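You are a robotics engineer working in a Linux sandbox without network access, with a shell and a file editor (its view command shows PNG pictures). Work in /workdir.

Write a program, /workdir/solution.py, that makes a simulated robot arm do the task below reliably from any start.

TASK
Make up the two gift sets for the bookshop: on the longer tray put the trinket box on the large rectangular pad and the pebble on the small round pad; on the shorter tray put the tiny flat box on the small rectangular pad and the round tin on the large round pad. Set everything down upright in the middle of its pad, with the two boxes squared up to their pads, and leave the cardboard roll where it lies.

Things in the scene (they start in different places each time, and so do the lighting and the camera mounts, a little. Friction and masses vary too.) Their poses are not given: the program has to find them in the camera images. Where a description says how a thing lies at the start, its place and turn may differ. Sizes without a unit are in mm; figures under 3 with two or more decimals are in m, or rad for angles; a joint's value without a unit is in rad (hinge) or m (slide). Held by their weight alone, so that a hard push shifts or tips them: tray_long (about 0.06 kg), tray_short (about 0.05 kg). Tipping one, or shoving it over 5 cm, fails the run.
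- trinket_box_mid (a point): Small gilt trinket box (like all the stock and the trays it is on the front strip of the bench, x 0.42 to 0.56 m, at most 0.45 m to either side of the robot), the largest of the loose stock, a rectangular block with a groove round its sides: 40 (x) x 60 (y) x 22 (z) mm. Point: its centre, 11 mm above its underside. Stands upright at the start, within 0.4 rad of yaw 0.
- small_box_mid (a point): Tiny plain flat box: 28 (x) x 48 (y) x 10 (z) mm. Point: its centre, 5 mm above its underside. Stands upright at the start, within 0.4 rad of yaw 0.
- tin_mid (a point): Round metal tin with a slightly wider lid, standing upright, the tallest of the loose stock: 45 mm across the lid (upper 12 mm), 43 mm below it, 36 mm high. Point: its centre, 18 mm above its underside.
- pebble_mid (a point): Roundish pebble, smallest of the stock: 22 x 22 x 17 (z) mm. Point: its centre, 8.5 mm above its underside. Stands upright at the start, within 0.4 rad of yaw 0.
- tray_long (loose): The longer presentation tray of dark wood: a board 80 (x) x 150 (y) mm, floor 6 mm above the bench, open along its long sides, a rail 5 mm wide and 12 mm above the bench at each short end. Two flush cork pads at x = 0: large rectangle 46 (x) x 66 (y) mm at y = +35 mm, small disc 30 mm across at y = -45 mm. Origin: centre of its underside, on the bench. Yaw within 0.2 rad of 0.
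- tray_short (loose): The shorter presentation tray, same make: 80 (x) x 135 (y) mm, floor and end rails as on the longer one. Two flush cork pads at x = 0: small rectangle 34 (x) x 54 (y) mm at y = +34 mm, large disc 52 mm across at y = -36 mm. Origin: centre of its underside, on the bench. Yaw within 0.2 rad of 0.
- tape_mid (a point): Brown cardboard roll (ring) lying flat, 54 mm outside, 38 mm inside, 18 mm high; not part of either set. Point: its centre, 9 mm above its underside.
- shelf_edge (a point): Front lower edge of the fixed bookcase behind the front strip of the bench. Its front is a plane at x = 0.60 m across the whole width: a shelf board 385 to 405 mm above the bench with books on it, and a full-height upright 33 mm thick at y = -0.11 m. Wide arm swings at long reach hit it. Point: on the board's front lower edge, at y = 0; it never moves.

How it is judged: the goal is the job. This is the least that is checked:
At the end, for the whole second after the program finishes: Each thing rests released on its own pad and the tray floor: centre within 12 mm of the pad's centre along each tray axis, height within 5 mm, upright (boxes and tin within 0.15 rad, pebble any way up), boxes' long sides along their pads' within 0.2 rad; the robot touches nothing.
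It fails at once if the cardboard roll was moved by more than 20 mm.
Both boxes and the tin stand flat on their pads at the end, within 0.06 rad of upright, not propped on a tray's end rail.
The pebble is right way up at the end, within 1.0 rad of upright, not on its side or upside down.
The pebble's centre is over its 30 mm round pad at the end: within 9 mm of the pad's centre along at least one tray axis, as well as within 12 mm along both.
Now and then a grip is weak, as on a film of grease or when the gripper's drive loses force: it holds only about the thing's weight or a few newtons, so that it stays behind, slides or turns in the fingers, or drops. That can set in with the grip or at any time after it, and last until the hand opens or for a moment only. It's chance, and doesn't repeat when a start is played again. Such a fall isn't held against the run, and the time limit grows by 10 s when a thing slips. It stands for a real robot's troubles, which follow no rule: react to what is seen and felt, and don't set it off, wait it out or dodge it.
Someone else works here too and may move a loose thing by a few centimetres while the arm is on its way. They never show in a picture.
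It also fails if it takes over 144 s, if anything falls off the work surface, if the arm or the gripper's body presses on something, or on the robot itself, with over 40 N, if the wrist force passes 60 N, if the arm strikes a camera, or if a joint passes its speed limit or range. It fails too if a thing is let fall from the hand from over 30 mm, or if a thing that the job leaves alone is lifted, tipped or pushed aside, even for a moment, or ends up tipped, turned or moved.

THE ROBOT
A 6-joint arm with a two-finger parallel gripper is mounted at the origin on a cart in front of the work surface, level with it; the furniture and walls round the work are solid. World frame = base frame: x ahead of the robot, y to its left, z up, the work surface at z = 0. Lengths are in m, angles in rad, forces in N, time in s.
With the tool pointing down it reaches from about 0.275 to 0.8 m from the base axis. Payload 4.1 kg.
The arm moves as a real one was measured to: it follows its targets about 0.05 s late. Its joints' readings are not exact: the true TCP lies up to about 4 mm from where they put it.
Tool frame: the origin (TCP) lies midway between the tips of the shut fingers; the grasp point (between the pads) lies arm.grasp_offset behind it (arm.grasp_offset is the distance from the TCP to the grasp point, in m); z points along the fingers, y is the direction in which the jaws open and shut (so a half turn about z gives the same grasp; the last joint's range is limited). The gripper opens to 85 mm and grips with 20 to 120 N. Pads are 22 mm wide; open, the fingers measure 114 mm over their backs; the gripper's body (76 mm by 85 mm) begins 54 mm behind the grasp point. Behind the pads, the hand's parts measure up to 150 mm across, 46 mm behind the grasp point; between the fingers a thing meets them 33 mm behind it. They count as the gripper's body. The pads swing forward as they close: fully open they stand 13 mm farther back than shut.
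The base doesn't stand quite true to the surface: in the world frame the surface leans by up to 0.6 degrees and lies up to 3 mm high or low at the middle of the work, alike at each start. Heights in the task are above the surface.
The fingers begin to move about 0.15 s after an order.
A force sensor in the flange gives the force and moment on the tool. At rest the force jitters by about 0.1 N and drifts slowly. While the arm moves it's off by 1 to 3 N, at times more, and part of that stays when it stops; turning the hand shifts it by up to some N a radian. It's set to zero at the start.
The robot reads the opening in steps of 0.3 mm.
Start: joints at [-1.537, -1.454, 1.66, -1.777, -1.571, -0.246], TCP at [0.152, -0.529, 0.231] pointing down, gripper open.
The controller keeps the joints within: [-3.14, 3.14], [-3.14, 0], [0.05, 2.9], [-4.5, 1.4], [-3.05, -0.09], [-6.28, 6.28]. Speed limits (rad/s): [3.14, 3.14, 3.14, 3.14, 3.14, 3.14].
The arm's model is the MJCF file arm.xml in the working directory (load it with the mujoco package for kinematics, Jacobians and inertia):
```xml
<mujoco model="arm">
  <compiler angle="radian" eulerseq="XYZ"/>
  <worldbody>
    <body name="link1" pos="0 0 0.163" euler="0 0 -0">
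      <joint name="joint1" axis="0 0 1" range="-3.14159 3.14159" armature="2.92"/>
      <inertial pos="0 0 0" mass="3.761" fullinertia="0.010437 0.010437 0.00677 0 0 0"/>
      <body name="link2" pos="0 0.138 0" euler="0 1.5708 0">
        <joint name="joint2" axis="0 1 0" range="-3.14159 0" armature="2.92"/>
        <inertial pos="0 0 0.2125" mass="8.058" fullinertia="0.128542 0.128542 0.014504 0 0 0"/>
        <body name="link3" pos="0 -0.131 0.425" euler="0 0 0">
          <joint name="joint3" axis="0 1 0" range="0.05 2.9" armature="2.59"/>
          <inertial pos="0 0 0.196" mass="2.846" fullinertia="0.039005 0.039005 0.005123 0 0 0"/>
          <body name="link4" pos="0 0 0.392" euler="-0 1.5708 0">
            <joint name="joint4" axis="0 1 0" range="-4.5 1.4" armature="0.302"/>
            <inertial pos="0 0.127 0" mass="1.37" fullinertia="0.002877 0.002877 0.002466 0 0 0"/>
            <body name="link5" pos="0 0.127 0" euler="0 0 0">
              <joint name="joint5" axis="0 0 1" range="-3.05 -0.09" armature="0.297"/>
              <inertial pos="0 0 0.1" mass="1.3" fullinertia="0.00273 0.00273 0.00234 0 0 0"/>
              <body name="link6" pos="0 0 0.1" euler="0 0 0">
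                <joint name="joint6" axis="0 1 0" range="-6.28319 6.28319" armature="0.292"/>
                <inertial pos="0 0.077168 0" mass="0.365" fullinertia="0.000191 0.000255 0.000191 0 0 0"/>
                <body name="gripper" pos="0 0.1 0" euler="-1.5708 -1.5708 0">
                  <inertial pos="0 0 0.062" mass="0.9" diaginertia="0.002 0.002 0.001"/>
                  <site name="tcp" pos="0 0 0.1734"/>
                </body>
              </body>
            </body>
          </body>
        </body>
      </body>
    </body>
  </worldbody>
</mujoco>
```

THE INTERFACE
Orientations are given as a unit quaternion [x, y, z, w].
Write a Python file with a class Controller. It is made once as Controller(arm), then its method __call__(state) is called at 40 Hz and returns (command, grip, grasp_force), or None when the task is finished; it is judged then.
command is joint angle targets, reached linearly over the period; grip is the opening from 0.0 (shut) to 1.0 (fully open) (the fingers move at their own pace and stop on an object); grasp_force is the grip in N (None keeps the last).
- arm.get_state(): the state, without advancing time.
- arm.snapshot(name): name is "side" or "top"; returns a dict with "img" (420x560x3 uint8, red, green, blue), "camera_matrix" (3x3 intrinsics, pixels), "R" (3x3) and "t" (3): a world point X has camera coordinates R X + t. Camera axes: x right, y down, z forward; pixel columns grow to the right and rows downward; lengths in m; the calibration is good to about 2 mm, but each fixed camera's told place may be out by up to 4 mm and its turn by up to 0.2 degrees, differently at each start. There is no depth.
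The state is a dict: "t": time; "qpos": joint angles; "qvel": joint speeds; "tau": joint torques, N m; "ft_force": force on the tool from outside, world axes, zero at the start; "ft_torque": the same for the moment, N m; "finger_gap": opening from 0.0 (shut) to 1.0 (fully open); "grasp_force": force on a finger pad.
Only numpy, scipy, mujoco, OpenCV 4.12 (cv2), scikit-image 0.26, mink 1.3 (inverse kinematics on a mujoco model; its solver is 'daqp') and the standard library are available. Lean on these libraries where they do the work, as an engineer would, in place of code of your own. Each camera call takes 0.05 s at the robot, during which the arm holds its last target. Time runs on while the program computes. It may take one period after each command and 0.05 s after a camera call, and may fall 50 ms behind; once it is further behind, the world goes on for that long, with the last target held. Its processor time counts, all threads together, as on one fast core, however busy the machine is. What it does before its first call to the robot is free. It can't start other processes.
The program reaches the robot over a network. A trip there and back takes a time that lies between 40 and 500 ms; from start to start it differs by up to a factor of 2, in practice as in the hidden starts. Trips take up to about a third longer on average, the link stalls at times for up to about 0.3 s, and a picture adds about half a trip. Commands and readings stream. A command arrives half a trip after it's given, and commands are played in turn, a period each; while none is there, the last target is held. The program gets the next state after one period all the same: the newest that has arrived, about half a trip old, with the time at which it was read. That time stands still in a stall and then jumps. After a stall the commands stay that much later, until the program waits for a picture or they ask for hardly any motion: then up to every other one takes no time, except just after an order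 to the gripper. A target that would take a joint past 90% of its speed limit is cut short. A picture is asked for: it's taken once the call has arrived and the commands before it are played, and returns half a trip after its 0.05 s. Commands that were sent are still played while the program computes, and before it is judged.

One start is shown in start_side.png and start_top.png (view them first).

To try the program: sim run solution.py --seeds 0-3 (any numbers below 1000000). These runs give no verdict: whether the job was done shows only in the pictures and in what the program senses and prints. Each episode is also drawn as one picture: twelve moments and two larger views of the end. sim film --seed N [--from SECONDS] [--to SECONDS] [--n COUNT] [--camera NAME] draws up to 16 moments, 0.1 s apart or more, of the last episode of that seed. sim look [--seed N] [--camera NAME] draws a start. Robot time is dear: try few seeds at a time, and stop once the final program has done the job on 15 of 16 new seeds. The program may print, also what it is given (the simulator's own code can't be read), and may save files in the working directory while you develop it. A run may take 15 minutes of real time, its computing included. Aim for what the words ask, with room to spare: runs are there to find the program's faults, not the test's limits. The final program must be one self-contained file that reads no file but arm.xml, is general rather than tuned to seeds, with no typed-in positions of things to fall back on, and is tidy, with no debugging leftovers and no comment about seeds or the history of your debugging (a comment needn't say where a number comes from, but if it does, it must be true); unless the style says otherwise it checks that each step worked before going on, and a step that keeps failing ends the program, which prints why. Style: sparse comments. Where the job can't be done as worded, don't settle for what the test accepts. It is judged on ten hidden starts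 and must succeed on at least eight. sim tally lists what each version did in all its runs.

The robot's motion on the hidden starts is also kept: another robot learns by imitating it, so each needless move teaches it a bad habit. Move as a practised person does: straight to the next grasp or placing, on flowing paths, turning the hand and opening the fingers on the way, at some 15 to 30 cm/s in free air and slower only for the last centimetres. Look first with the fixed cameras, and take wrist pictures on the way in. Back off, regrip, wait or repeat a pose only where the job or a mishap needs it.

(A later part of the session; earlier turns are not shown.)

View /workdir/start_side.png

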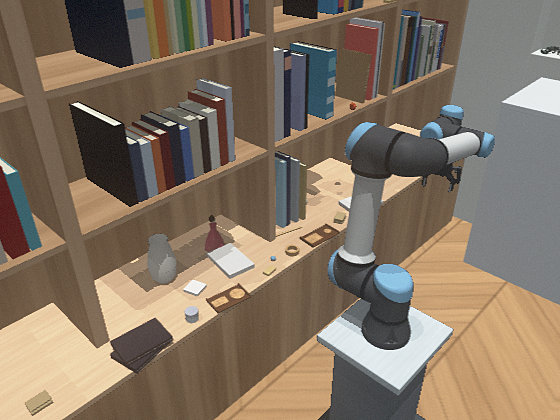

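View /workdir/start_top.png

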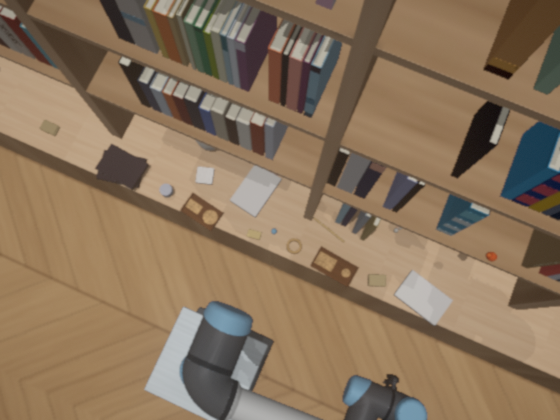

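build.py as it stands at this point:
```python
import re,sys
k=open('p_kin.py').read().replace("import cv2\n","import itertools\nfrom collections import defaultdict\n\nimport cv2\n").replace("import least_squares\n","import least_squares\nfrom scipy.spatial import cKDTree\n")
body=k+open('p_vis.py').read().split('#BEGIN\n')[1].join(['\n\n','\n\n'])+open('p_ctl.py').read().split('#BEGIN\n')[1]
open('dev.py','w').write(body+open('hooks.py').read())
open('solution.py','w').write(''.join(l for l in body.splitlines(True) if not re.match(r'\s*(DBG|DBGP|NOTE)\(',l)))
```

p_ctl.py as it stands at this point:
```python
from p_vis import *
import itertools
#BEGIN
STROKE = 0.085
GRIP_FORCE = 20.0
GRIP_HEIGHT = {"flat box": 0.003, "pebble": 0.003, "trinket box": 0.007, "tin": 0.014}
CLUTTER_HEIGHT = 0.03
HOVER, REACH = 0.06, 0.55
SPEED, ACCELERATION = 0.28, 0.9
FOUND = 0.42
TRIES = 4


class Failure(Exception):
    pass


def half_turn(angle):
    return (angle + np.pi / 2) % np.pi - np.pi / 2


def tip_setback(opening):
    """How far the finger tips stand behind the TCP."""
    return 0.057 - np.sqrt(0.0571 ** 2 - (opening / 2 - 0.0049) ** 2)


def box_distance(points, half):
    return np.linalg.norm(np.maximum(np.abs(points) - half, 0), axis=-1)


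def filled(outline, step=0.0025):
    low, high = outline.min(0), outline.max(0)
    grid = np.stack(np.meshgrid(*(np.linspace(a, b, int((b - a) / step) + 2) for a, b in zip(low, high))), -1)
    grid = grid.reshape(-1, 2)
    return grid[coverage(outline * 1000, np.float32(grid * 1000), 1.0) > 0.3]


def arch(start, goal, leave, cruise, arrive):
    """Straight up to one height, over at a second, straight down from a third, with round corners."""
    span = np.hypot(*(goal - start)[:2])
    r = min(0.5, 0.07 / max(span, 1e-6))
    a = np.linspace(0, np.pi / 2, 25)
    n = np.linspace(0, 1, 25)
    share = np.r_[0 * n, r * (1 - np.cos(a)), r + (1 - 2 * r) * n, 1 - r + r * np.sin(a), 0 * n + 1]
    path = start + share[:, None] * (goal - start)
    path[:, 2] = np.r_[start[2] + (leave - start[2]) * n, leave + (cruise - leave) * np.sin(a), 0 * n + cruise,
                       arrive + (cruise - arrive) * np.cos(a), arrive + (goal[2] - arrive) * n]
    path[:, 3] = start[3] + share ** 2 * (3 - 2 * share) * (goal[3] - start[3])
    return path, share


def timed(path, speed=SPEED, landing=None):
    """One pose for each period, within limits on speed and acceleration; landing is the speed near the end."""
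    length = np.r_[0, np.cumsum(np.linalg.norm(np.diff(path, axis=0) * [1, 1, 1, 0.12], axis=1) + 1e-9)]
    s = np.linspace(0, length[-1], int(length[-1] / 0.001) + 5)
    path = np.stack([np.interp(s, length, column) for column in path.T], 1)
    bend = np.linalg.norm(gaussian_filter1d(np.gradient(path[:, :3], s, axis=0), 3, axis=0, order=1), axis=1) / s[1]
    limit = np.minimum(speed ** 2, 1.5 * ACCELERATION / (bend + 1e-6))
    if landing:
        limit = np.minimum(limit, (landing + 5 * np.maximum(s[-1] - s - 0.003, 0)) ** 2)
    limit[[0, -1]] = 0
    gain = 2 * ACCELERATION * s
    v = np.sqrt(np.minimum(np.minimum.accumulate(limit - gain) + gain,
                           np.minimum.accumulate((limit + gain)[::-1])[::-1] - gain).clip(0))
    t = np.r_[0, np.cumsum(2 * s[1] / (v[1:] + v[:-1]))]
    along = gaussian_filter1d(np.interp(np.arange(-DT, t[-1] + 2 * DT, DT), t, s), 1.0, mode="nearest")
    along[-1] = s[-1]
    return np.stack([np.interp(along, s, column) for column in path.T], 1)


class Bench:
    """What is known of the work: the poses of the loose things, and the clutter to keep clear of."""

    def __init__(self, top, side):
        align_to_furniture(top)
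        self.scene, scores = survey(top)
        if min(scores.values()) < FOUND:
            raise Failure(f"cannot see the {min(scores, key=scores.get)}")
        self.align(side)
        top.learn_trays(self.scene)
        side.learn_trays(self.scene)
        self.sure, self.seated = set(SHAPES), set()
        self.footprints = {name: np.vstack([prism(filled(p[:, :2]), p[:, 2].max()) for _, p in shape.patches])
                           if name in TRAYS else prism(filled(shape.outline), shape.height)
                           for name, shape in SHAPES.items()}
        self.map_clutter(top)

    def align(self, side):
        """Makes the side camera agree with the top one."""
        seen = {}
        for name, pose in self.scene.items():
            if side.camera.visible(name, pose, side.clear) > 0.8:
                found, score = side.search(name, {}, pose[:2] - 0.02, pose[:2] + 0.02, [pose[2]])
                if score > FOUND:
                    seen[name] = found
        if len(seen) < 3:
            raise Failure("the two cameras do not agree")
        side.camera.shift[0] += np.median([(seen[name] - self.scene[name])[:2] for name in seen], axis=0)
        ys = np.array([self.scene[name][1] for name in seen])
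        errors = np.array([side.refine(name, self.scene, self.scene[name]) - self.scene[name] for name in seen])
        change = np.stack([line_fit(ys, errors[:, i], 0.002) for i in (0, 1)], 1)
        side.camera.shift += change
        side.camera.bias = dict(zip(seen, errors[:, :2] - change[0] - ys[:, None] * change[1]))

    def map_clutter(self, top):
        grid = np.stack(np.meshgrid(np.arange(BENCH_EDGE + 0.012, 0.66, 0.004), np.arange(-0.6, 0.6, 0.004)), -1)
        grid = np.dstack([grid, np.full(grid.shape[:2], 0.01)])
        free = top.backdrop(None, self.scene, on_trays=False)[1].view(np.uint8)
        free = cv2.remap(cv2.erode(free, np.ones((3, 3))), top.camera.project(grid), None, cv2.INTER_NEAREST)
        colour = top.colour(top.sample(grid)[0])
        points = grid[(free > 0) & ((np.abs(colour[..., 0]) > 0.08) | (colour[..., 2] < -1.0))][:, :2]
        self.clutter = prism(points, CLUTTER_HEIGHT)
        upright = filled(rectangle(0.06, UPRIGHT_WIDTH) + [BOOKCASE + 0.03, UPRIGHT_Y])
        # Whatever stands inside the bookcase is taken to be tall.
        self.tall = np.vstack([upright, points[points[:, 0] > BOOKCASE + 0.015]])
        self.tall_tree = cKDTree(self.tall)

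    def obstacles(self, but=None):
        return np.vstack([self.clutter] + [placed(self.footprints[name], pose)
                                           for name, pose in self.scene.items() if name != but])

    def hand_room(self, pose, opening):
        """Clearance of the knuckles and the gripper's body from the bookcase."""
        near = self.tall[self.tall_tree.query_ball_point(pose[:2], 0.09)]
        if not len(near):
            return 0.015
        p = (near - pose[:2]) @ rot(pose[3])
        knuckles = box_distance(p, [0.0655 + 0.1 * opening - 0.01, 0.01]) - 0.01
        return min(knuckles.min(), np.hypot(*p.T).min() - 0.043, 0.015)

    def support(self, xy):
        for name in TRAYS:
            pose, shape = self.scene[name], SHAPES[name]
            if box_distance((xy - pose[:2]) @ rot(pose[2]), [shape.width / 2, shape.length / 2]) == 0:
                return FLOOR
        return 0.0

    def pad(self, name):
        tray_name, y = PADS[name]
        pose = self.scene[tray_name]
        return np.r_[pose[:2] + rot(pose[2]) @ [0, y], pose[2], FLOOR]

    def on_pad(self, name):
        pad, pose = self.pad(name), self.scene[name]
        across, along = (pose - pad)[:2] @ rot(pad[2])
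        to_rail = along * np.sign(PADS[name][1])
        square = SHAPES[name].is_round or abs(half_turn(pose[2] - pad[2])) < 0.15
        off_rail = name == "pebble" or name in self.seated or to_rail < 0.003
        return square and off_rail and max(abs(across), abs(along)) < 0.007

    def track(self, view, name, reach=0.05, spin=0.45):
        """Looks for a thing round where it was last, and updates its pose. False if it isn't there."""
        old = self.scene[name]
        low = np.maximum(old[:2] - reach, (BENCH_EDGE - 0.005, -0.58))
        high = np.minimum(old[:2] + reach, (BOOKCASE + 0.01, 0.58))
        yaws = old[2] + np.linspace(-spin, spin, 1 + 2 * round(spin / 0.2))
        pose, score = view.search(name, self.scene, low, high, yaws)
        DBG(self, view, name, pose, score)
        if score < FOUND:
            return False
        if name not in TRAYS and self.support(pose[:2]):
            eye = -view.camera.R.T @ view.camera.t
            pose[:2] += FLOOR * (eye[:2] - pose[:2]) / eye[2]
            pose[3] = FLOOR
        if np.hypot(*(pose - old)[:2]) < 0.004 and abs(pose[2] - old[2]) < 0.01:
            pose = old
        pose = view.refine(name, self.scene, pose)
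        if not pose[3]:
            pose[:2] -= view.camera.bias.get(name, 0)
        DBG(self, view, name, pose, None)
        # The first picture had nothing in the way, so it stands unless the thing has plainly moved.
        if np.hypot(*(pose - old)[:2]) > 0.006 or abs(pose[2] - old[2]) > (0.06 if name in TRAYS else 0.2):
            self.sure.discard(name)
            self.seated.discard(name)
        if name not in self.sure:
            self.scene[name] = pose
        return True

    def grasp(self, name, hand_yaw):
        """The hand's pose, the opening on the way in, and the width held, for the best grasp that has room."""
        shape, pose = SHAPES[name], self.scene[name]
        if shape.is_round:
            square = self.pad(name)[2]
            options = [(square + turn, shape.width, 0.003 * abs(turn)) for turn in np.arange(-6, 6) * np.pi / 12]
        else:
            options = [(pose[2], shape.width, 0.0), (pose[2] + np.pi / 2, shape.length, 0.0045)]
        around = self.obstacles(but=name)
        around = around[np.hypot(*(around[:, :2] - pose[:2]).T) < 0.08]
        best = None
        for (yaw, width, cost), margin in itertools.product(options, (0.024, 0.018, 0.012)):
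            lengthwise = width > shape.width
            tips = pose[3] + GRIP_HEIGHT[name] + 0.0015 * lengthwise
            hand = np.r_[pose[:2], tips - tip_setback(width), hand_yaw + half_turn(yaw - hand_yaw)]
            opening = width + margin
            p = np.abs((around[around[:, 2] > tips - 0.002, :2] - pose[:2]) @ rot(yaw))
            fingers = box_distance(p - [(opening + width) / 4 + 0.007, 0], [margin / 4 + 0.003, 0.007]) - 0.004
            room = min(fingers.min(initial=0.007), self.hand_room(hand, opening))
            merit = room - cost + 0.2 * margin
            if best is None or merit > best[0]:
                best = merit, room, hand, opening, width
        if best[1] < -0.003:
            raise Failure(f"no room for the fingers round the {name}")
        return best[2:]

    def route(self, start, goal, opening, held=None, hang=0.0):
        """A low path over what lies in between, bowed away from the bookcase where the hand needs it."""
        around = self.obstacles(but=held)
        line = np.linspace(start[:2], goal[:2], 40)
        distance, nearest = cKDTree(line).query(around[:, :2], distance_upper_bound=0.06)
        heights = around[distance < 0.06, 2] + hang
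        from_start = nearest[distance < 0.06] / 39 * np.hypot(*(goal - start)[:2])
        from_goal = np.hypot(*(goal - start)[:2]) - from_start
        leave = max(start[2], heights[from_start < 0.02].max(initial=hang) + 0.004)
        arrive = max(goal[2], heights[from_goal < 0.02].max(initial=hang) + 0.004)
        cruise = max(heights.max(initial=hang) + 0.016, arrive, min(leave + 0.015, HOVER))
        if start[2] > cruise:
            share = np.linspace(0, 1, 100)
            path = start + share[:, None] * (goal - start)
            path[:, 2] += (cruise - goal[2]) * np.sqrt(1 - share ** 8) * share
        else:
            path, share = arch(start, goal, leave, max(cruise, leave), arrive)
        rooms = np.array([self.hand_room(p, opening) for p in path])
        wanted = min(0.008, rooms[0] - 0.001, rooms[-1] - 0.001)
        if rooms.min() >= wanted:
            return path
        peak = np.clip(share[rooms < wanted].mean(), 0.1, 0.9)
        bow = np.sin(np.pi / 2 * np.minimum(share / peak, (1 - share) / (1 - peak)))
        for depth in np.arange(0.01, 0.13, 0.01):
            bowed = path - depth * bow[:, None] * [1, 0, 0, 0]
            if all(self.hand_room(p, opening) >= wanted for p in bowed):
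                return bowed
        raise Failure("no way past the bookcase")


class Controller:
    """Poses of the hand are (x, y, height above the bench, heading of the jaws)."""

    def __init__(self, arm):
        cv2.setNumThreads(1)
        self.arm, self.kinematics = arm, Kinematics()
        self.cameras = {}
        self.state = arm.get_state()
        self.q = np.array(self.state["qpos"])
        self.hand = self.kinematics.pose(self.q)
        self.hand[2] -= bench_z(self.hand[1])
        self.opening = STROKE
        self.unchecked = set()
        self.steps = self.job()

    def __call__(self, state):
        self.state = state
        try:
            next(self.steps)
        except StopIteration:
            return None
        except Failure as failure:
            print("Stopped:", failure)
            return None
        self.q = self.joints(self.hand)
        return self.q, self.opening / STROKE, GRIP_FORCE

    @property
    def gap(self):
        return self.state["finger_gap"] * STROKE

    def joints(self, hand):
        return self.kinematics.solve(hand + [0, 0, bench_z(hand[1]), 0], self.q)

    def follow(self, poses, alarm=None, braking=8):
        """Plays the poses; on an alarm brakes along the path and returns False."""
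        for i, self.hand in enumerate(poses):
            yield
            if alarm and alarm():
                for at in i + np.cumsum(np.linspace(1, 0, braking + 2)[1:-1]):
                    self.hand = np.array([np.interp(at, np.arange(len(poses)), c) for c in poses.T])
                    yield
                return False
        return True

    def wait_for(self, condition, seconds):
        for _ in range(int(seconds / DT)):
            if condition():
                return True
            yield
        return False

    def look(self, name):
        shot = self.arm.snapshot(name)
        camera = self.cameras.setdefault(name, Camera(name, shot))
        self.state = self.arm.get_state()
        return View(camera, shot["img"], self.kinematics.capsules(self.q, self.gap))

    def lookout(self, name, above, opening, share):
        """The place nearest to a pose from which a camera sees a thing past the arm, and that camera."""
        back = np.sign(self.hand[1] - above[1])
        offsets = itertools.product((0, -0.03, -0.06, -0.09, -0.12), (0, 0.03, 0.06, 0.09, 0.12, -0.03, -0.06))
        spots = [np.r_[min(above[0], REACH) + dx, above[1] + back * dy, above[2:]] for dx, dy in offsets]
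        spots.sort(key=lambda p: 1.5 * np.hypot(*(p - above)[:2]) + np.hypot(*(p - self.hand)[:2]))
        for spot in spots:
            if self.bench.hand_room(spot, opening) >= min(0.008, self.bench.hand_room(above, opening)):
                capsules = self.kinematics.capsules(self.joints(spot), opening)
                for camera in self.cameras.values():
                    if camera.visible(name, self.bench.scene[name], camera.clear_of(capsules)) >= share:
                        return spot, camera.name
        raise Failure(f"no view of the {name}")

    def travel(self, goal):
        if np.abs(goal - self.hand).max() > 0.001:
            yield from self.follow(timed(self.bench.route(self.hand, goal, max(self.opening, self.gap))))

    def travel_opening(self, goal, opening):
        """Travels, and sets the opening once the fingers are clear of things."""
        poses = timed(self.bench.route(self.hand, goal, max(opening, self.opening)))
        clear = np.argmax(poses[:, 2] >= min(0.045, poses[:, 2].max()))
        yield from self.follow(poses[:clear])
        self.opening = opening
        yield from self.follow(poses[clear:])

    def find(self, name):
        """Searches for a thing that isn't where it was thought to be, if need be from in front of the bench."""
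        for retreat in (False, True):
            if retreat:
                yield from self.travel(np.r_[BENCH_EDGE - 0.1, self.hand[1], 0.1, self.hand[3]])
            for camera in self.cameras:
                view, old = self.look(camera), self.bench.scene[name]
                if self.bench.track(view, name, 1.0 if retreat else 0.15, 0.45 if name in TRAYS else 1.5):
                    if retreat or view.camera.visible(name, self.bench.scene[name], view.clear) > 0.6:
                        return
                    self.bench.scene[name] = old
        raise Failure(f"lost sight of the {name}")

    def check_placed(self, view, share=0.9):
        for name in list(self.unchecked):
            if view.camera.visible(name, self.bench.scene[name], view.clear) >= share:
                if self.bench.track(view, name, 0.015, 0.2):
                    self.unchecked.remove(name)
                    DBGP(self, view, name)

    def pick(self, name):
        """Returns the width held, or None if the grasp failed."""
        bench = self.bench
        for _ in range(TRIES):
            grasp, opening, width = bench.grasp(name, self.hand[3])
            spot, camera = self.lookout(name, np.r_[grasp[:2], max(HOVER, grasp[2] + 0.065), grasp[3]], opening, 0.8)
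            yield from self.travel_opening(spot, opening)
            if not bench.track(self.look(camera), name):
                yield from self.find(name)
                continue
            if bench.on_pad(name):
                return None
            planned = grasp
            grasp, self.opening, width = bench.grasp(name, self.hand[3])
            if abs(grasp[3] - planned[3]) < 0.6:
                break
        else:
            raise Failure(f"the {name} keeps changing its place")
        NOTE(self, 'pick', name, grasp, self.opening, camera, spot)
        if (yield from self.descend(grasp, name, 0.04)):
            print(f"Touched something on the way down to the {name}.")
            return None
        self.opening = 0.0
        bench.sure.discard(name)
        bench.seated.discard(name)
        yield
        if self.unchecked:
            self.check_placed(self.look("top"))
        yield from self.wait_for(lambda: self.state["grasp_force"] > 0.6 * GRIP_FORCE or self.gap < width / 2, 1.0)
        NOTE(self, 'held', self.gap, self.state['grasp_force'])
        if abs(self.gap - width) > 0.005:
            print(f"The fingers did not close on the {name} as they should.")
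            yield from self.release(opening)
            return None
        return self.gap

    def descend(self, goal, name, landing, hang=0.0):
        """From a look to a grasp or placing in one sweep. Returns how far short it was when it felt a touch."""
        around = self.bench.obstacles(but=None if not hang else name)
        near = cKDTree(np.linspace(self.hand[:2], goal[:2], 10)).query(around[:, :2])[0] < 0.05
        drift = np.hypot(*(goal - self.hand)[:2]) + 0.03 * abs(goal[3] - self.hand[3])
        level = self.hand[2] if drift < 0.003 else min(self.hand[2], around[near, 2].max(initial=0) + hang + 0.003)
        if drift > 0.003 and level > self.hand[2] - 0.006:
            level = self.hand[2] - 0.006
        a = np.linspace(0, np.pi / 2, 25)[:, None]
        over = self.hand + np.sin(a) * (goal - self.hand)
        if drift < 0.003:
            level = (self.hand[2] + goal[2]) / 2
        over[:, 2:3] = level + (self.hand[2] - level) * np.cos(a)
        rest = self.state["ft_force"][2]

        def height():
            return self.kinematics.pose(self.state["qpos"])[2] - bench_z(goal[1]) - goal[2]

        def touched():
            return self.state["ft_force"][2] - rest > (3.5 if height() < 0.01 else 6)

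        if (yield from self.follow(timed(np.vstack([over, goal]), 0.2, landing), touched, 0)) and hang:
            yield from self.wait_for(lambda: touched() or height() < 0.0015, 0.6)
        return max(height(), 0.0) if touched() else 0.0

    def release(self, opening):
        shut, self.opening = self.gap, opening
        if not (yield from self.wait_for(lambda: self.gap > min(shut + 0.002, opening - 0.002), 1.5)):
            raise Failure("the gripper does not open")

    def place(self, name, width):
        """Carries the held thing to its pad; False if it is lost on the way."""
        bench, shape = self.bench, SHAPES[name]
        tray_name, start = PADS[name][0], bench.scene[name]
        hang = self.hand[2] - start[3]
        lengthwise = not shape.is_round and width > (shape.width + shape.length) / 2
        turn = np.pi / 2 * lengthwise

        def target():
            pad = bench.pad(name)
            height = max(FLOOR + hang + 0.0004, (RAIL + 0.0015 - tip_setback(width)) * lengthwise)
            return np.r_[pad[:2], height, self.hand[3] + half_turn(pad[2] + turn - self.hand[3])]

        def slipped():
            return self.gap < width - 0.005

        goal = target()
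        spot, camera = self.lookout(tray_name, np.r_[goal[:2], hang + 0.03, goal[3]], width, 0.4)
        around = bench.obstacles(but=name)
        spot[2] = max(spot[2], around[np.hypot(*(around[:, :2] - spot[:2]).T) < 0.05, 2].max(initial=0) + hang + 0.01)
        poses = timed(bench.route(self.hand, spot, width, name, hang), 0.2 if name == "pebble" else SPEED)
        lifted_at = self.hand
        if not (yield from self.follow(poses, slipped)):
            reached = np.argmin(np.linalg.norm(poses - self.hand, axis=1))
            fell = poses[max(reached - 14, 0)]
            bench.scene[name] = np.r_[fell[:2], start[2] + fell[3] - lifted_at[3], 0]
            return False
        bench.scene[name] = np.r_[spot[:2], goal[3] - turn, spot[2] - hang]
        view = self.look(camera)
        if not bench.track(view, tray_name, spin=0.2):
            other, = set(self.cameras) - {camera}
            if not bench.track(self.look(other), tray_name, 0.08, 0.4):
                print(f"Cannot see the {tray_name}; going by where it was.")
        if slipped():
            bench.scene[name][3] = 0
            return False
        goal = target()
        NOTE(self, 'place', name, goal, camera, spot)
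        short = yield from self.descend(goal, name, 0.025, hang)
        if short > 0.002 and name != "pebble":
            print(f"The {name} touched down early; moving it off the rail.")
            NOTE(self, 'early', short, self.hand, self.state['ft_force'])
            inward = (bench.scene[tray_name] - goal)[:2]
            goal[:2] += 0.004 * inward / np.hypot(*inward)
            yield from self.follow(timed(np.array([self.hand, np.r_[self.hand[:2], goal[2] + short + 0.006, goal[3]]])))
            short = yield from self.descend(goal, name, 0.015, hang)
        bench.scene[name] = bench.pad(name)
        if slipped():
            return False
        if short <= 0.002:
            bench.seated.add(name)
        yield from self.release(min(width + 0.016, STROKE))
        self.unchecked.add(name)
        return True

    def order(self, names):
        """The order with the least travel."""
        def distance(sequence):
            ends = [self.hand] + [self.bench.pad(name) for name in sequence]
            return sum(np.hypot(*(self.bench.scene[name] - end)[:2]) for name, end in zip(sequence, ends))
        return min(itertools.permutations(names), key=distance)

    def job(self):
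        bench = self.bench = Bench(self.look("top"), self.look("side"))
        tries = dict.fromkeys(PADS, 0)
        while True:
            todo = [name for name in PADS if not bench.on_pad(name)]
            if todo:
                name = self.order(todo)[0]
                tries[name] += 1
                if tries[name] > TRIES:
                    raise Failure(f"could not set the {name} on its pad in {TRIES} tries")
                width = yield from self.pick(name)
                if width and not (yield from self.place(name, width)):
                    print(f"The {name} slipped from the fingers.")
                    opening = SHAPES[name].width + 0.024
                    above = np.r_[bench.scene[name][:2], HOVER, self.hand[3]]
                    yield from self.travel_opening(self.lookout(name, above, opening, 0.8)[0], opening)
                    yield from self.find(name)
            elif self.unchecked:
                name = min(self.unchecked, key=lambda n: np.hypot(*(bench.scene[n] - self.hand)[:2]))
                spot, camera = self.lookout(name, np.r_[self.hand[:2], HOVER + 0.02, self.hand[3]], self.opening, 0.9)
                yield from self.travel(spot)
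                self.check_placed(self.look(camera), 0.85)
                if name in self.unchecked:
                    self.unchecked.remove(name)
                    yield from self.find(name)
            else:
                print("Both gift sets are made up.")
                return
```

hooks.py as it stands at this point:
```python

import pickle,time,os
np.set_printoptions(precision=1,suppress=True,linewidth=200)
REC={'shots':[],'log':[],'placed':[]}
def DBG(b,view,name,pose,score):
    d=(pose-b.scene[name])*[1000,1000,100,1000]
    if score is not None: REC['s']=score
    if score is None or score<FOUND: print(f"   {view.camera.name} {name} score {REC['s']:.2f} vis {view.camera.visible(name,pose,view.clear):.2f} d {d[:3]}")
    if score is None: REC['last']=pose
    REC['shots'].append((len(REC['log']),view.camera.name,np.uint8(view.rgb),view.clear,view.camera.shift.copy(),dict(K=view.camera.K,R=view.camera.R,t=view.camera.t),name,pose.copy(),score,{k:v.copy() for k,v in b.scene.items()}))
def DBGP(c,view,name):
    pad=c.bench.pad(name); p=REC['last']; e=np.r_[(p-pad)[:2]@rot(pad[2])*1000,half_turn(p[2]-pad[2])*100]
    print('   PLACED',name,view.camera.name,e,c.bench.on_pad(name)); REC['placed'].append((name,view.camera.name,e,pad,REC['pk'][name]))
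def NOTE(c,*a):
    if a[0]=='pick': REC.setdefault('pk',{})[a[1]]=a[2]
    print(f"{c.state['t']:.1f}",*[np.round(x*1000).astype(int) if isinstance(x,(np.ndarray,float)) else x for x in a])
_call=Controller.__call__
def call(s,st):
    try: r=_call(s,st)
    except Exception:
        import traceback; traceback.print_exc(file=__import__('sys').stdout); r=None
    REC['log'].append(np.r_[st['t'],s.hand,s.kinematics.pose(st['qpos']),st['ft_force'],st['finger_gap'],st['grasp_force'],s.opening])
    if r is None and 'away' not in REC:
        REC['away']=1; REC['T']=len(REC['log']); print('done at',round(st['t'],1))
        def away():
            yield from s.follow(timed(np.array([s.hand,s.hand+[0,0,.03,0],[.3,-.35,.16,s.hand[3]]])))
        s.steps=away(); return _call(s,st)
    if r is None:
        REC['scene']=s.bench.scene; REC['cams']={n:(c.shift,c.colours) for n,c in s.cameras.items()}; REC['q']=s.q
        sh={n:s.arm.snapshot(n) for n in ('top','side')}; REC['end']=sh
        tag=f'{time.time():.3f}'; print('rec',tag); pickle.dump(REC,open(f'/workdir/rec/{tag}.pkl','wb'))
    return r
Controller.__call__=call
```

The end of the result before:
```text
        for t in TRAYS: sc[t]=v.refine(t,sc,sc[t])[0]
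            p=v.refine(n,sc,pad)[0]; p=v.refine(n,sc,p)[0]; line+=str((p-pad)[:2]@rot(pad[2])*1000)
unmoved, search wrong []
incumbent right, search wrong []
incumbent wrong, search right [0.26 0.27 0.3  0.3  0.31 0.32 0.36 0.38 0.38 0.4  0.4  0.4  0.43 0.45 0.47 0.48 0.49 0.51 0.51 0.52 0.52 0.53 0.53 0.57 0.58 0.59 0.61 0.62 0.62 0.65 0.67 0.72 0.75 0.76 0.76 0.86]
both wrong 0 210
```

```bash
cd /workdir; python - <<'E'
s=open('p_ctl.py').read()
def rep(a,b):
    global s
    assert a in s,a
    s=s.replace(a,b)
def between(a,b,new):
    global s
    i=s.index(a); j=s.index(b,i); s=s[:i]+new+s[j:]
rep("FOUND = 0.42\n","FAINT, PLAIN = 0.35, 0.55\n")
rep("if min(scores.values()) < FOUND","if min(scores.values()) < FAINT")
rep("if score > FOUND:","if score > FAINT:")
rep("side.refine(name, self.scene, self.scene[name]) - self.scene[name]","side.refine(name, self.scene, self.scene[name])[0] - self.scene[name]")
rep("        self.sure, self.seated = set(SHAPES), set()\n","        # Things as yet undisturbed, things felt to sit flat on a tray, and things whose place is a guess.\n        self.sure, self.seated, self.lost = set(SHAPES), set(), set()\n")
rep("return square and off_rail and max(abs(across), abs(along)) < 0.007","return name not in self.lost and square and off_rail and max(abs(across), abs(along)) < 0.008")
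between("    def track(","    def grasp(",'''    def update(self, name, pose):
        """The first picture had nothing in the way, so it stands unless the thing has plainly moved."""
        change = pose - self.scene[name]
        if np.hypot(*change[:2]) > 0.006 or abs(change[2]) > (0.07 if name in TRAYS else 0.2):
            self.sure.discard(name)
        if np.hypot(*change[:2]) > 0.009:
            self.seated.discard(name)
        if name not in self.sure:
            self.scene[name] = pose
        self.lost.discard(name)

    def track_tray(self, view, name):
        old = self.scene[name]
        pose, misfit = view.refine(name, self.scene, old)
        guess, _ = view.search(name, self.scene, old[:2] - 0.045, old[:2] + 0.045, old[2] + np.array([-0.15, 0, 0.15]))
        if max(np.hypot(*(p - old)[:2]) for p in (pose, guess)) > 0.006:
            other, other_misfit = view.refine(name, self.scene, view.refine(name, self.scene, guess)[0])
            if other_misfit < 0.9 * misfit:
                pose = other
        pose[:2] -= view.camera.bias.get(name, 0)
        DBG(self, view, name, pose, None)
        self.update(name, pose)

    def track(self, view, name, reach=None):
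        """Looks for a thing round where it was last, and updates its pose. False if it isn't there."""
        old, lost = self.scene[name], name in self.lost
        reach = reach or (0.12 if lost else 0.05)
        low = np.maximum(old[:2] - reach, (BENCH_EDGE - 0.005, -0.58))
        high = np.minimum(old[:2] + reach, (BOOKCASE + 0.01, 0.58))
        pose, score = view.search(name, self.scene, low, high, old[2] + 0.22 * np.arange(*(-7, 7) if lost else (-2, 3)))
        DBG(self, view, name, pose, score)
        if self.support(pose[:2]):
            eye = -view.camera.R.T @ view.camera.t
            pose[:2] += FLOOR * (eye[:2] - pose[:2]) / eye[2]
            pose[3] = FLOOR
        unmoved = not lost and np.hypot(*(pose - old)[:2]) < 0.006
        if score < (FAINT if unmoved else PLAIN):
            # In bright light the flat box has the colour of the cork under it; only its edges show.
            if not (name == "flat box" and name in self.seated):
                return False
            pose = old
        pose, _ = view.refine(name, self.scene, pose)
        if not pose[3]:
            pose[:2] -= view.camera.bias.get(name, 0)
        DBG(self, view, name, pose, None)
        self.update(name, pose)
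        return True

''')
rep('''        """The hand's pose, the opening on the way in, and the width held, for the best grasp that has room."""''','''        """The best grasp: the room round the hand, its pose, the opening on the way in, and the width held."""''')
rep("hand_yaw + half_turn(yaw - hand_yaw)]","heading(yaw, hand_yaw)]")
rep('''        if best[1] < -0.003:
            raise Failure(f"no room for the fingers round the {name}")
        return best[2:]
''','''        return best[1:]
''')
rep('''def tip_setback(''','''def heading(yaw, present):
    """The nearest heading that gives the same grasp, within the last joint's range."""
    yaw = present + half_turn(yaw - present)
    return yaw if abs(yaw) < 2.4 else half_turn(yaw)


def tip_setback(''')
between("    def find(","    def descend(",'''    def find(self, name):
        """Searches more widely for a thing, if need be from in front of the bench."""
        self.bench.lost.add(name)
        if any(self.bench.track(self.look(camera), name) for camera in self.cameras):
            return
        yield from self.travel(np.r_[BENCH_EDGE - 0.11, self.hand[1], 0.1, self.hand[3]], self.opening)
        if not any(self.bench.track(self.look(camera), name, 1.0) for camera in self.cameras):
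            raise Failure(f"lost sight of the {name}")

    def check_placed(self, view, share=0.9):
        for name in list(self.unchecked):
            if view.camera.visible(name, self.bench.scene[name], view.clear) >= share:
                if self.bench.track(view, name):
                    self.unchecked.remove(name)
                    DBGP(self, view, name)

    def approach(self, name):
        """Brings the hand near a thing and takes a last look at it. Returns the grasp, if one is still needed."""
        bench = self.bench
        for _ in range(TRIES):
            _, planned, opening, _ = bench.grasp(name, self.hand[3])
            above = np.r_[planned[:2], planned[2] + HOVER, planned[3]]
            spot, camera = self.lookout(name, above, opening, 0.8)
            yield from self.travel(spot, opening)
            if not bench.track(self.look(camera), name):
                yield from self.find(name)
                continue
            if bench.on_pad(name):
                return None
            room, grasp, opening, width = bench.grasp(name, self.hand[3])
            if room < -0.003:
                raise Failure(f"no room for the fingers round the {name}")
            if all(bench.hand_room(p, opening) >= min(room, 0.004) for p in np.linspace(self.hand, grasp, 8)):
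                NOTE(self, 'pick', name, grasp, opening, camera, spot, room)
                return grasp, opening, width
        raise Failure(f"cannot get at the {name}")

    def pick(self, name):
        """Returns the width held, or None if nothing is."""
        plan = yield from self.approach(name)
        if plan is None:
            return None
        grasp, opening, width = plan
        self.opening = opening
        self.bench.sure.discard(name)
        self.bench.seated.discard(name)
        self.unchecked.discard(name)
        if (yield from self.descend(grasp, name, 0.04)):
            print(f"Touched something on the way down to the {name}.")
            return None
        for _ in range(2):
            self.opening = 0.0
            yield
            if self.unchecked:
                self.check_placed(self.look("top"))
            firm = yield from self.wait_for(lambda: self.firm or self.gap < width / 2, 0.9)
            NOTE(self, 'held', self.gap, self.state['grasp_force'])
            on_it = abs(self.gap - width) < 0.006
            if firm and on_it:
                return self.gap
            print(f"No firm hold on the {name}.")
            yield from self.release(opening, opening - 0.004)
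            if not on_it:
                break
        return None

''')
rep('''    def joints(self''','''    @property
    def firm(self):
        return self.state["grasp_force"] > 0.6 * GRIP_FORCE

    def joints(self''')
between("    def travel(","    def find(",'''    def travel(self, goal, opening):
        """Moves the empty hand, and sets the opening once the fingers are clear of things."""
        if np.abs(goal - self.hand).max() < 0.001:
            self.opening = opening
            return
        poses = timed(self.bench.route(self.hand, goal, max(opening, self.opening)))
        clear = np.argmax(poses[:, 2] >= min(0.045, poses[:, 2].max()))
        yield from self.follow(poses[:clear])
        self.opening = opening
        yield from self.follow(poses[clear:])

''')
between("    def descend(","    def order(",'''    def descend(self, goal, name, landing, hang=None, speed=0.2):
        """From a look to a grasp or placing in one sweep. Returns how far short it was when it felt a touch."""
        drift = np.hypot(*(goal - self.hand)[:2]) + 0.03 * abs(goal[3] - self.hand[3])
        level = (self.hand[2] + goal[2]) / 2
        if drift > 0.003:
            around = self.bench.obstacles(but=None if hang is None else name)
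            near = cKDTree(np.linspace(self.hand[:2], goal[:2], 10)).query(around[:, :2])[0] < 0.05
            level = min(self.hand[2] - 0.004, max(around[near, 2].max(initial=0) + (hang or 0) + 0.004, goal[2]))
        a = np.linspace(0, np.pi / 2, 25)[:, None]
        over = self.hand + np.sin(a) * (goal - self.hand)
        over[:, 2:3] = level + (self.hand[2] - level) * np.cos(a)
        rest = self.state["ft_force"][2]

        def height():
            return self.kinematics.pose(self.state["qpos"])[2] - bench_z(goal[1]) - goal[2]

        def touched():
            return self.state["ft_force"][2] - rest > (3.5 if height() < 0.01 or speed < 0.02 else 6)

        if (yield from self.follow(timed(np.vstack([over, goal]), speed, landing), touched, 0)) and hang is not None:
            yield from self.wait_for(lambda: touched() or height() < 0.0015, 0.6)
        if not touched():
            return 0.0
        short = max(height(), 0.0)
        self.hand = np.r_[self.hand[:2], max(self.hand[2], goal[2] + short), self.hand[3]]
        return short

    def release(self, opening, enough):
        self.opening = opening
        if not (yield from self.wait_for(lambda: self.gap > enough, 1.5)):
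            raise Failure("the gripper does not open")

    def place(self, name, width):
        """Carries the held thing to its pad; False if it is lost on the way."""
        bench, shape = self.bench, SHAPES[name]
        (tray_name, pad_y), start = PADS[name], bench.scene[name]
        hang = self.hand[2] - start[3]
        lengthwise = not shape.is_round and width > (shape.width + shape.length) / 2
        turn = np.pi / 2 * lengthwise
        loosened = False

        def target(inward=0.001 * (name != "pebble")):
            pad = bench.pad(name)
            height = max(FLOOR + hang + 0.0004, (RAIL + 0.0015 - tip_setback(width)) * lengthwise)
            return np.r_[pad[:2] - rot(pad[2]) @ [0, inward * np.sign(pad_y)], height,
                         heading(pad[2] + turn, self.hand[3])]

        def dropped():
            nonlocal loosened
            loosened = loosened or not self.firm
            return self.gap < width - 0.005

        def note_place(hand):
            bench.scene[name] = np.r_[hand[:2], hand[3] - turn, bench.support(hand[:2])]

        goal = target()
        spot, camera = self.lookout(tray_name, np.r_[goal[:2], hang + 0.03, goal[3]], width, 0.4)
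        around = bench.obstacles(but=name)
        spot[2] = max(spot[2], around[np.hypot(*(around[:, :2] - spot[:2]).T) < 0.05, 2].max(initial=0) + hang + 0.01)
        poses = timed(bench.route(self.hand, spot, width, name, hang), 0.2 if name == "pebble" else SPEED)
        if not (yield from self.follow(poses, dropped)):
            # It left the fingers some periods before they were seen to close.
            note_place(poses[max(np.argmin(np.linalg.norm(poses - self.hand, axis=1)) - 14, 0)])
            return False
        bench.scene[name] = np.r_[spot[:2], goal[3] - turn, spot[2] - hang]
        bench.track_tray(self.look(camera), tray_name)
        note_place(spot)
        if dropped():
            return False
        goal = target()
        NOTE(self, 'place', name, goal, camera, spot, loosened)
        if loosened:
            print(f"The grip on the {name} gave way; it may hang lower, so feeling for the tray.")
        short = yield from self.descend(goal, name, 0.025, hang, 0.008 if loosened else 0.2)
        if short > 0.002 and not loosened and name != "pebble":
            print(f"The {name} touched down early; moving it away from the rail.")
            NOTE(self, 'early', short, self.hand, self.state['ft_force'])
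            yield from self.follow(timed(np.array([self.hand, self.hand + [0, 0, 0.005, 0]])))
            short = yield from self.descend(target(0.005), name, 0.01, hang, 0.01)
        note_place(self.hand)
        if dropped():
            return False
        yield from self.release(min(width + 0.016, STROKE), width + 0.002)
        bench.scene[name] = bench.pad(name)
        if short <= 0.002 and not loosened:
            bench.seated.add(name)
        self.unchecked.add(name)
        return True

''')
between("            if todo:","            elif self.unchecked",'''            if todo:
                name = self.order(bench.lost or todo)[0]
                tries[name] += 1
                if tries[name] > TRIES:
                    raise Failure(f"could not set the {name} on its pad in {TRIES} tries")
                width = yield from self.pick(name)
                if width and not (yield from self.place(name, width)):
                    print(f"The {name} slipped from the fingers.")
                    bench.lost.add(name)
''')
rep("yield from self.travel(spot)\n","yield from self.travel(spot, self.opening)\n")
rep("np.r_[self.hand[:2], HOVER + 0.02, self.hand[3]]","np.r_[self.hand[:2], HOVER + 0.015, self.hand[3]]")
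rep("HOVER, REACH = 0.06, 0.55","HOVER, REACH = 0.063, 0.55")
rep("TRIES = 4","TRIES = 5")
open('p_ctl.py','w').write(s)
s=open('hooks.py').read().replace("score<FOUND","score<PLAIN").replace("{REC['s']:.2f}","{REC.get('s',0):.2f}").replace("if a[0]=='pick':","if a[0]=='place': REC.setdefault('pl',{})[a[1]]=a[2]\n    if a[0]=='pick':").replace("    if score is None or score<PLAIN:","    if (score is None and np.hypot(*d[:2])>3 and not pose[3]) or (score is not None and score<.6):").replace("    print(f\"{c.state","    if a[0]!='held': print(f\"{c.state")
open('hooks.py','w').write(s)
E
python build.py; mkdir -p oldrec; mv rec/* oldrec/; sim run dev.py --seeds 4,5,8,11-19 | grep -v drawn
```

```text
seed 4: ran (28.47 s, 0.38 s of it while the program computed)
  peaks (forces smoothed over 0.04 s; joint_speed as a share of its limit): {'wrist_N': 3.17, 'joint_speed': 0.36}
  printed:
    4.2 pick pebble [ 490   87    3 -185] 46 side [ 490   87   66 -185] 7
    6.9 place pebble [ 485  211    9 -185] side [ 485  211   33 -185] False
    9.6 pick trinket box [ 531  399    5 -140] 64 side [ 531  399   68 -140] 7
    12.1 place trinket box [ 500  289   11 -185] side [ 500  289   35 -185] False
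    15.0 pick flat box [501   8   2 228] 52 side [501   8  65 228] 7
       PLACED trinket box top [-2.1  4.  -1.7] True
       PLACED pebble top [-2.5 -0.1 18.5] True
    18.0 place flat box [ 491 -225    9 -142] side [ 491 -225   32 -142] False
    20.4 pick tin [ 493  -96   11 -142] 68 side [ 493  -96   74 -142] 7
       PLACED flat box top [-0.2  1.   0.5] True
    23.1 place tin [ 481 -292   18 -142] side [ 481 -292   41 -142] False
       PLACED tin top [ 0.4  1.5 14.2] True
    Both gift sets are made up.
    done at 25.2
    rec 1799215175.376
seed 5: ran (31.72 s, 0.38 s of it while the program computed)
  peaks (forces smoothed over 0.04 s; joint_speed as a share of its limit): {'wrist_N': 5.25, 'joint_speed': 0.59}
  printed:
    2.7 pick trinket box [ 527 -405    5   17] 64 top [ 437 -435   68   17] 7
    5.6 place trinket box [ 478 -223   11  -89] side [ 478 -223   35  -89] False
    8.0 pick pebble [ 528 -115    3 -613] 46 side [ 528 -115   66 -613] 7
    11.0 place pebble [ 471 -301    9  -89] side [ 471 -301   33  -89] False
    14.4 pick flat box [485 125   2 114] 52 side [485 125  65 114] 7
       PLACED trinket box top [ 0.3 -4.  -1.6] True
       PLACED pebble top [-0.8  3.2  8.9] True
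    17.2 place flat box [ 497  298    9 -198] side [ 497  298   32 -198] False
    19.4 pick tin [ 549  396   11 -198] 68 side [ 549  396   74 -198] 7
    The tin slipped from the fingers.
       side tin score 0.87 vis 0.89 d [ 0.   5.1 19.8]
    22.4 pick tin [ 547  395   11 -198] 68 side [ 547  390   74 -198] 7
    25.0 place tin [ 484  231   18 -198] side [ 484  231   41 -198] False
       PLACED tin side [-1.3  1.9 19.8] True
       side flat box score 0.32 vis 1.00 d [-40. -45.   0.]
       PLACED flat box side [-3.4 -1.6  1.3] True
    Both gift sets are made up.
    done at 26.8
    rec 1799215193.112
seed 8: ran (28.9 s, 0.3 s of it while the program computed)
  peaks (forces smoothed over 0.04 s; joint_speed as a share of its limit): {'wrist_N': 3.82, 'joint_speed': 0.42}; upsets: ['trinket_box was moved 16 mm at 2.8 s']
  printed:
       side trinket box score 0.75 vis 0.97 d [ 8.7 11.1 -1.7]
    3.7 pick trinket box [ 517  -17    5 -295] 64 side [ 509  -28   68 -278] 7
    6.8 place trinket box [477 306  11 113] side [477 306  35 113] False
    9.3 pick pebble [494 108   3 113] 46 side [494 108  66 113] 7
       PLACED trinket box top [-1.3  4.1 -2.7] True
    12.0 place pebble [486 227   9 113] side [486 227  33 113] False
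    14.5 pick flat box [ 541  417    2 -396] 52 side [ 541  417   65 -396] 7
    18.9 place flat box [ 510 -231    9  -50] side [ 510 -231   32  -50] False
    21.1 pick tin [ 475 -101   11  -50] 68 side [ 475 -101   74  -50] 7
       PLACED pebble top [ -2.3  -0.2 -11.3] True
       PLACED flat box top [-0.3  3.8  0.7] True
    23.8 place tin [ 507 -299   18  -50] side [ 507 -299   41  -50] False
       PLACED tin side [-0.8  0.7  5. ] True
    Both gift sets are made up.
    done at 25.4
    rec 1799215183.342
seed 11: ran (30.94 s, 0.47 s of it while the program computed)
  peaks (forces smoothed over 0.04 s; joint_speed as a share of its limit): {'wrist_N': 3.24, 'joint_speed': 0.4}
  printed:
    3.4 pick flat box [ 491 -116    2  -72] 52 side [ 491 -116   65  -72] 7
    The flat box slipped from the fingers.
       side flat box score 0.80 vis 1.00 d [-3.   2.  -0.8]
    6.3 pick flat box [ 488 -115    2  -80] 52 side [ 491 -117   65  -72] 7
       side short tray score 0.80 vis 0.49 d [-3.4  2.4 -3.7]
    8.6 place flat box [ 481 -208    9 -145] side [ 481 -208   32 -145] False
    11.2 pick trinket box [529 -27   5 -11] 64 side [529 -27  68 -11] 7
       PLACED flat box top [-0.8  1.8  0.1] True
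    14.3 place trinket box [ 482  289   11 -184] side [ 482  289   35 -184] False
    16.8 pick pebble [ 535  423    3 -184] 46 side [ 535  423   66 -184] 7
    19.8 place pebble [ 468  211    9 -184] side [ 468  211   33 -184] False
    22.1 pick tin [ 482   70   11 -669] 68 side [ 482  130   74 -669] 7
       PLACED trinket box top [-2.7 -1.6 -0.4] True
       PLACED pebble top [-3.5  1.  18.4] True
    25.8 place tin [ 471 -275   18 -145] side [ 471 -275   41 -145] False
       PLACED tin top [-0.2  2.5 14.5] True
    Both gift sets are made up.
    done at 27.8
    rec 1799215197.226
seed 12: ran (31.68 s, 0.35 s of it while the program computed)
  peaks (forces smoothed over 0.04 s; joint_speed as a share of its limit): {'wrist_N': 5.31, 'joint_speed': 0.42}
  printed:
    2.5 pick tin [ 520 -396   11 -150] 68 top [ 430 -426   74 -150] 7
    7.2 place tin [ 474  236   18 -150] side [ 474  236   41 -150] False
    9.8 pick flat box [487  19   2  70] 52 side [487  19  65  70] 7
       PLACED tin top [-2.2  0.  15. ] True
    12.7 place flat box [ 484  304    9 -150] side [ 484  304   54 -150] False
    15.3 pick pebble [ 524  438    3 -131] 46 side [ 524  438   66 -131] 7
    21.1 place pebble [ 475 -306    9 -131] side [ 475 -306   33 -131] False
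    24.0 pick trinket box [ 543  -63    3 1340] 84 side [ 543  -63   66 1340] 7
       PLACED pebble top [-0.2  2.9 13.1] True
       PLACED flat box top [-1.7 -0.5 -5.9] True
    26.5 place trinket box [ 486 -228    9 1440] side [ 486 -228   33 1440] False
       PLACED trinket box side [0.8 3.1 1.4] True
    Both gift sets are made up.
    done at 28.2
    rec 1799215220.194
seed 13: ran (31.84 s, 0.33 s of it while the program computed)
  peaks (forces smoothed over 0.04 s; joint_speed as a share of its limit): {'wrist_N': 3.22, 'joint_speed': 0.27}; upsets: ['trinket_box was moved 32 mm at 5.7 s']
  printed:
    2.6 pick tin [ 499 -395   11 -207] 68 top [ 409 -425   74 -207] 7
    7.3 place tin [ 484  234   18 -207] side [ 484  234   41 -207] False
       side trinket box score 0.82 vis 0.92 d [-14.5 -29.1   2. ]
    9.5 pick trinket box [ 478  108    5 -201] 64 side [ 493  138   68 -221] 7
    12.9 place trinket box [ 479 -205   11  -98] top [ 479 -205   35  -98] False
    15.5 pick flat box [ 517   -8    2 -111] 52 side [ 517   -8   65 -111] 7
       PLACED trinket box top [-1.1  2.3 -1.7] True
       PLACED tin top [-3.2  0.4 20.7] True
    18.6 place flat box [ 498  300    9 -207] side [ 498  300   54 -207] False
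    21.1 pick pebble [500 391   3 -98] 46 side [500 391  66 -98] 7
    26.7 place pebble [ 471 -284    9  -98] side [ 471 -284   33  -98] False
       PLACED flat box top [-3.7 -0.7 -1.5] True
       PLACED pebble top [-1.1  2.4  9.8] True
    Both gift sets are made up.
    done at 28.7
    rec 1799215230.893
seed 14: ran (29.15 s, 0.38 s of it while the program computed)
  peaks (forces smoothed over 0.04 s; joint_speed as a share of its limit): {'wrist_N': 17.37, 'joint_speed': 0.2}
  printed:
    2.4 pick tin [ 480 -423   11   96] 68 top [ 390 -453   74   96] 7
    6.9 place tin [495 217  18  96] side [495 217  41  96] False
    9.2 pick flat box [ 488   79    2 -314] 46 side [ 488   79   65 -314] 7
       PLACED tin top [-1.5  0.6 -9.6] True
    12.0 place flat box [488 285   9  96] side [488 285  54  96] False
    14.4 pick trinket box [509 420   5 164] 64 side [509 420  68 164] 7
       side long tray score 0.86 vis 0.55 d [ 2.4 -2.4  1.8]
    18.7 place trinket box [ 482 -218   11  150] side [ 482 -218   35  150] False
    21.0 pick pebble [500 -44   3 150] 46 side [500 -44  66 150] 7
       PLACED trinket box top [ 0.1  1.7 -0.7] True
       PLACED flat box top [-1.8  0.9 -3.6] True
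       side long tray score 0.72 vis 0.77 d [ 0.5 -3.2 -2.4]
    24.1 place pebble [ 494 -296    9  150] side [ 494 -296   33  150] False
       PLACED pebble side [  1.9  -0.9 -15. ] True
    Both gift sets are made up.
    done at 25.8
    rec 1799215238.988
seed 15: ran (29.29 s, 0.31 s of it while the program computed)
  peaks (forces smoothed over 0.04 s; joint_speed as a share of its limit): {'wrist_N': 5.32, 'joint_speed': 0.65}
  printed:
    2.5 pick tin [ 504 -434   11  -69] 68 top [ 414 -464   74  -69] 7
    5.5 place tin [ 483 -299   18  -69] side [ 483 -299   41  -69] False
    7.9 pick pebble [ 501 -138    3 -193] 46 side [ 501 -138   66 -193] 7
       PLACED tin top [0.6 1.  6.9] True
    11.6 place pebble [ 480  223    9 -193] side [ 480  223   33 -193] False
    14.2 pick trinket box [  492    53     3 -1511] 84 side [  492    53    66 -1511] 6
       PLACED pebble top [-3.3 -1.9 19.3] True
    17.2 place trinket box [  495   301     9 -1763] side [  495   301    33 -1763] False
    19.8 pick flat box [ 525  399    2 -239] 52 side [ 525  399   65 -239] 7
    24.0 place flat box [ 487 -231    9  -69] side [ 487 -231   54  -69] False
       PLACED flat box side [-2.5  0.9  3.5] True
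       PLACED trinket box side [-1.5  1.  -1.2] True
    Both gift sets are made up.
    done at 25.8
    rec 1799215255.897
seed 16: ran (30.72 s, 0.38 s of it while the program computed)
  peaks (forces smoothed over 0.04 s; joint_speed as a share of its limit): {'wrist_N': 4.23, 'joint_speed': 0.36}; upsets: ['trinket_box was moved 20 mm at 1.6 s']
  printed:
       top trinket box score 0.84 vis 0.99 d [19.5 -4.2  0.2]
    2.5 pick trinket box [ 512 -402    5 -204] 64 top [ 402 -428   68 -206] 7
    5.4 place trinket box [ 489 -236   11  -71] side [ 489 -236   35  -71] False
    7.8 pick flat box [479 -68   2 119] 52 side [479 -68  65 119] 7
       PLACED trinket box top [-0.4 -0.5  0.1] True
    11.1 place flat box [481 286   9 150] side [481 286  32 150] False
    13.2 pick pebble [522 378   3 -71] 46 side [522 378  66 -71] 7
    18.6 place pebble [ 483 -314    9  -71] side [ 483 -314   41  -71] False
    21.6 pick tin [501  15  11 150] 68 side [501  15  74 150] 7
       PLACED flat box top [-1.1 -0.1 -2.2] True
       PLACED pebble top [-0.3  2.7  7.1] True
    24.3 place tin [491 219  18 150] side [491 219  41 150] False
       PLACED tin side [ -1.1  -1.9 -15. ] True
    Both gift sets are made up.
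    done at 25.9
    rec 1799215268.108
seed 17: ran (29.32 s, 0.35 s of it while the program computed)
  peaks (forces smoothed over 0.04 s; joint_speed as a share of its limit): {'wrist_N': 3.63, 'joint_speed': 0.5}
  printed:
    2.7 pick flat box [ 511 -381    2   76] 52 top [ 421 -411   65   76] 7
    5.6 place flat box [ 476 -224    9   33] side [ 476 -224   32   33] False
    8.1 pick trinket box [ 495 -101    5 -309] 64 side [ 495 -101   68 -309] 7
       PLACED flat box top [-0.4 -0.7  0.4] True
    11.4 place trinket box [493 279  11 -52] side [493 279  35 -52] False
    14.0 pick pebble [498 106   3 471] 46 side [498 106  66 471] 6
       PLACED trinket box top [-2.2 -0.5 -1.4] True
    16.8 place pebble [489 200   9 -52] side [489 200  41 -52] False
    19.5 pick tin [470 401  11  33] 68 side [470 401  74  33] 7
       PLACED pebble top [-2.8 -1.3  5.2] True
    24.0 place tin [ 479 -292   18   33] side [ 479 -292   41   33] False
       PLACED tin top [-0.8  2.7 -3.3] True
    Both gift sets are made up.
    done at 26.1
    rec 1799215269.907
seed 18: ran (27.36 s, 0.43 s of it while the program computed)
  peaks (forces smoothed over 0.04 s; joint_speed as a share of its limit): {'wrist_N': 3.48, 'joint_speed': 0.46}; upsets: ['trinket_box was moved 35 mm at 9.7 s']
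  printed:
    2.8 pick pebble [ 492 -396    3 -178] 46 top [ 402 -426   66 -178] 7
    5.5 place pebble [ 486 -295    9 -178] side [ 486 -295   33 -178] False
    8.0 pick flat box [ 511 -110    2   42] 52 side [ 511 -110   65   42] 7
       PLACED pebble top [-1.3 -1.3 17.8] True
    11.4 place flat box [481 295   9  26] side [481 295  32  26] False
    13.6 pick tin [473 401  11  26] 68 side [473 401  74  26] 7
    16.1 place tin [483 227  18  26] side [483 227  41  26] False
       side trinket box score 0.80 vis 1.00 d [ 8.8 37.2  0.4]
    18.3 pick trinket box [498 164   5 288] 64 side [489 126  68 284] 6
    22.0 place trinket box [ 500 -218   11 -178] top [ 500 -218   35 -178] False
       PLACED tin side [-1.3  1.2 -2.6] True
       PLACED trinket box side [-2.1 -2.8  3.9] True
       PLACED flat box side [-3.5 -2.4  1.7] True
    Both gift sets are made up.
    done at 23.7
    rec 1799215280.224
seed 19: ran (28.84 s, 0.29 s of it while the program computed)
  peaks (forces smoothed over 0.04 s; joint_speed as a share of its limit): {'wrist_N': 3.42, 'joint_speed': 0.28}
  printed:
    2.4 pick pebble [ 501 -437    3 -176] 46 top [ 411 -467   66 -176] 7
    5.5 place pebble [ 472 -290    9 -176] side [ 472 -290   33 -176] False
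    8.1 pick tin [528 -85  11 275] 68 side [528 -85  74 275] 7
       PLACED pebble top [-1.4 -1.2 17.6] True
    11.1 place tin [482 235  18  13] side [482 235  41  13] False
    13.3 pick trinket box [485 123   5  23] 64 side [485 123  68  23] 7
    16.6 place trinket box [ 486 -213   11 -176] side [ 486 -213   35 -176] False
    19.2 pick flat box [ 473   39    2 -104] 52 side [ 473   39   65 -104] 7
       PLACED trinket box top [-0.6  0.6 -0.2] True
       PLACED tin top [-2.6 -0.2 -1.3] True
    22.0 place flat box [482 303   9  13] side [482 303  54  13] False
       PLACED flat box side [-3.2 -2.4 -0.9] True
    Both gift sets are made up.
    done at 23.8
    rec 1799215297.497
12 run
```

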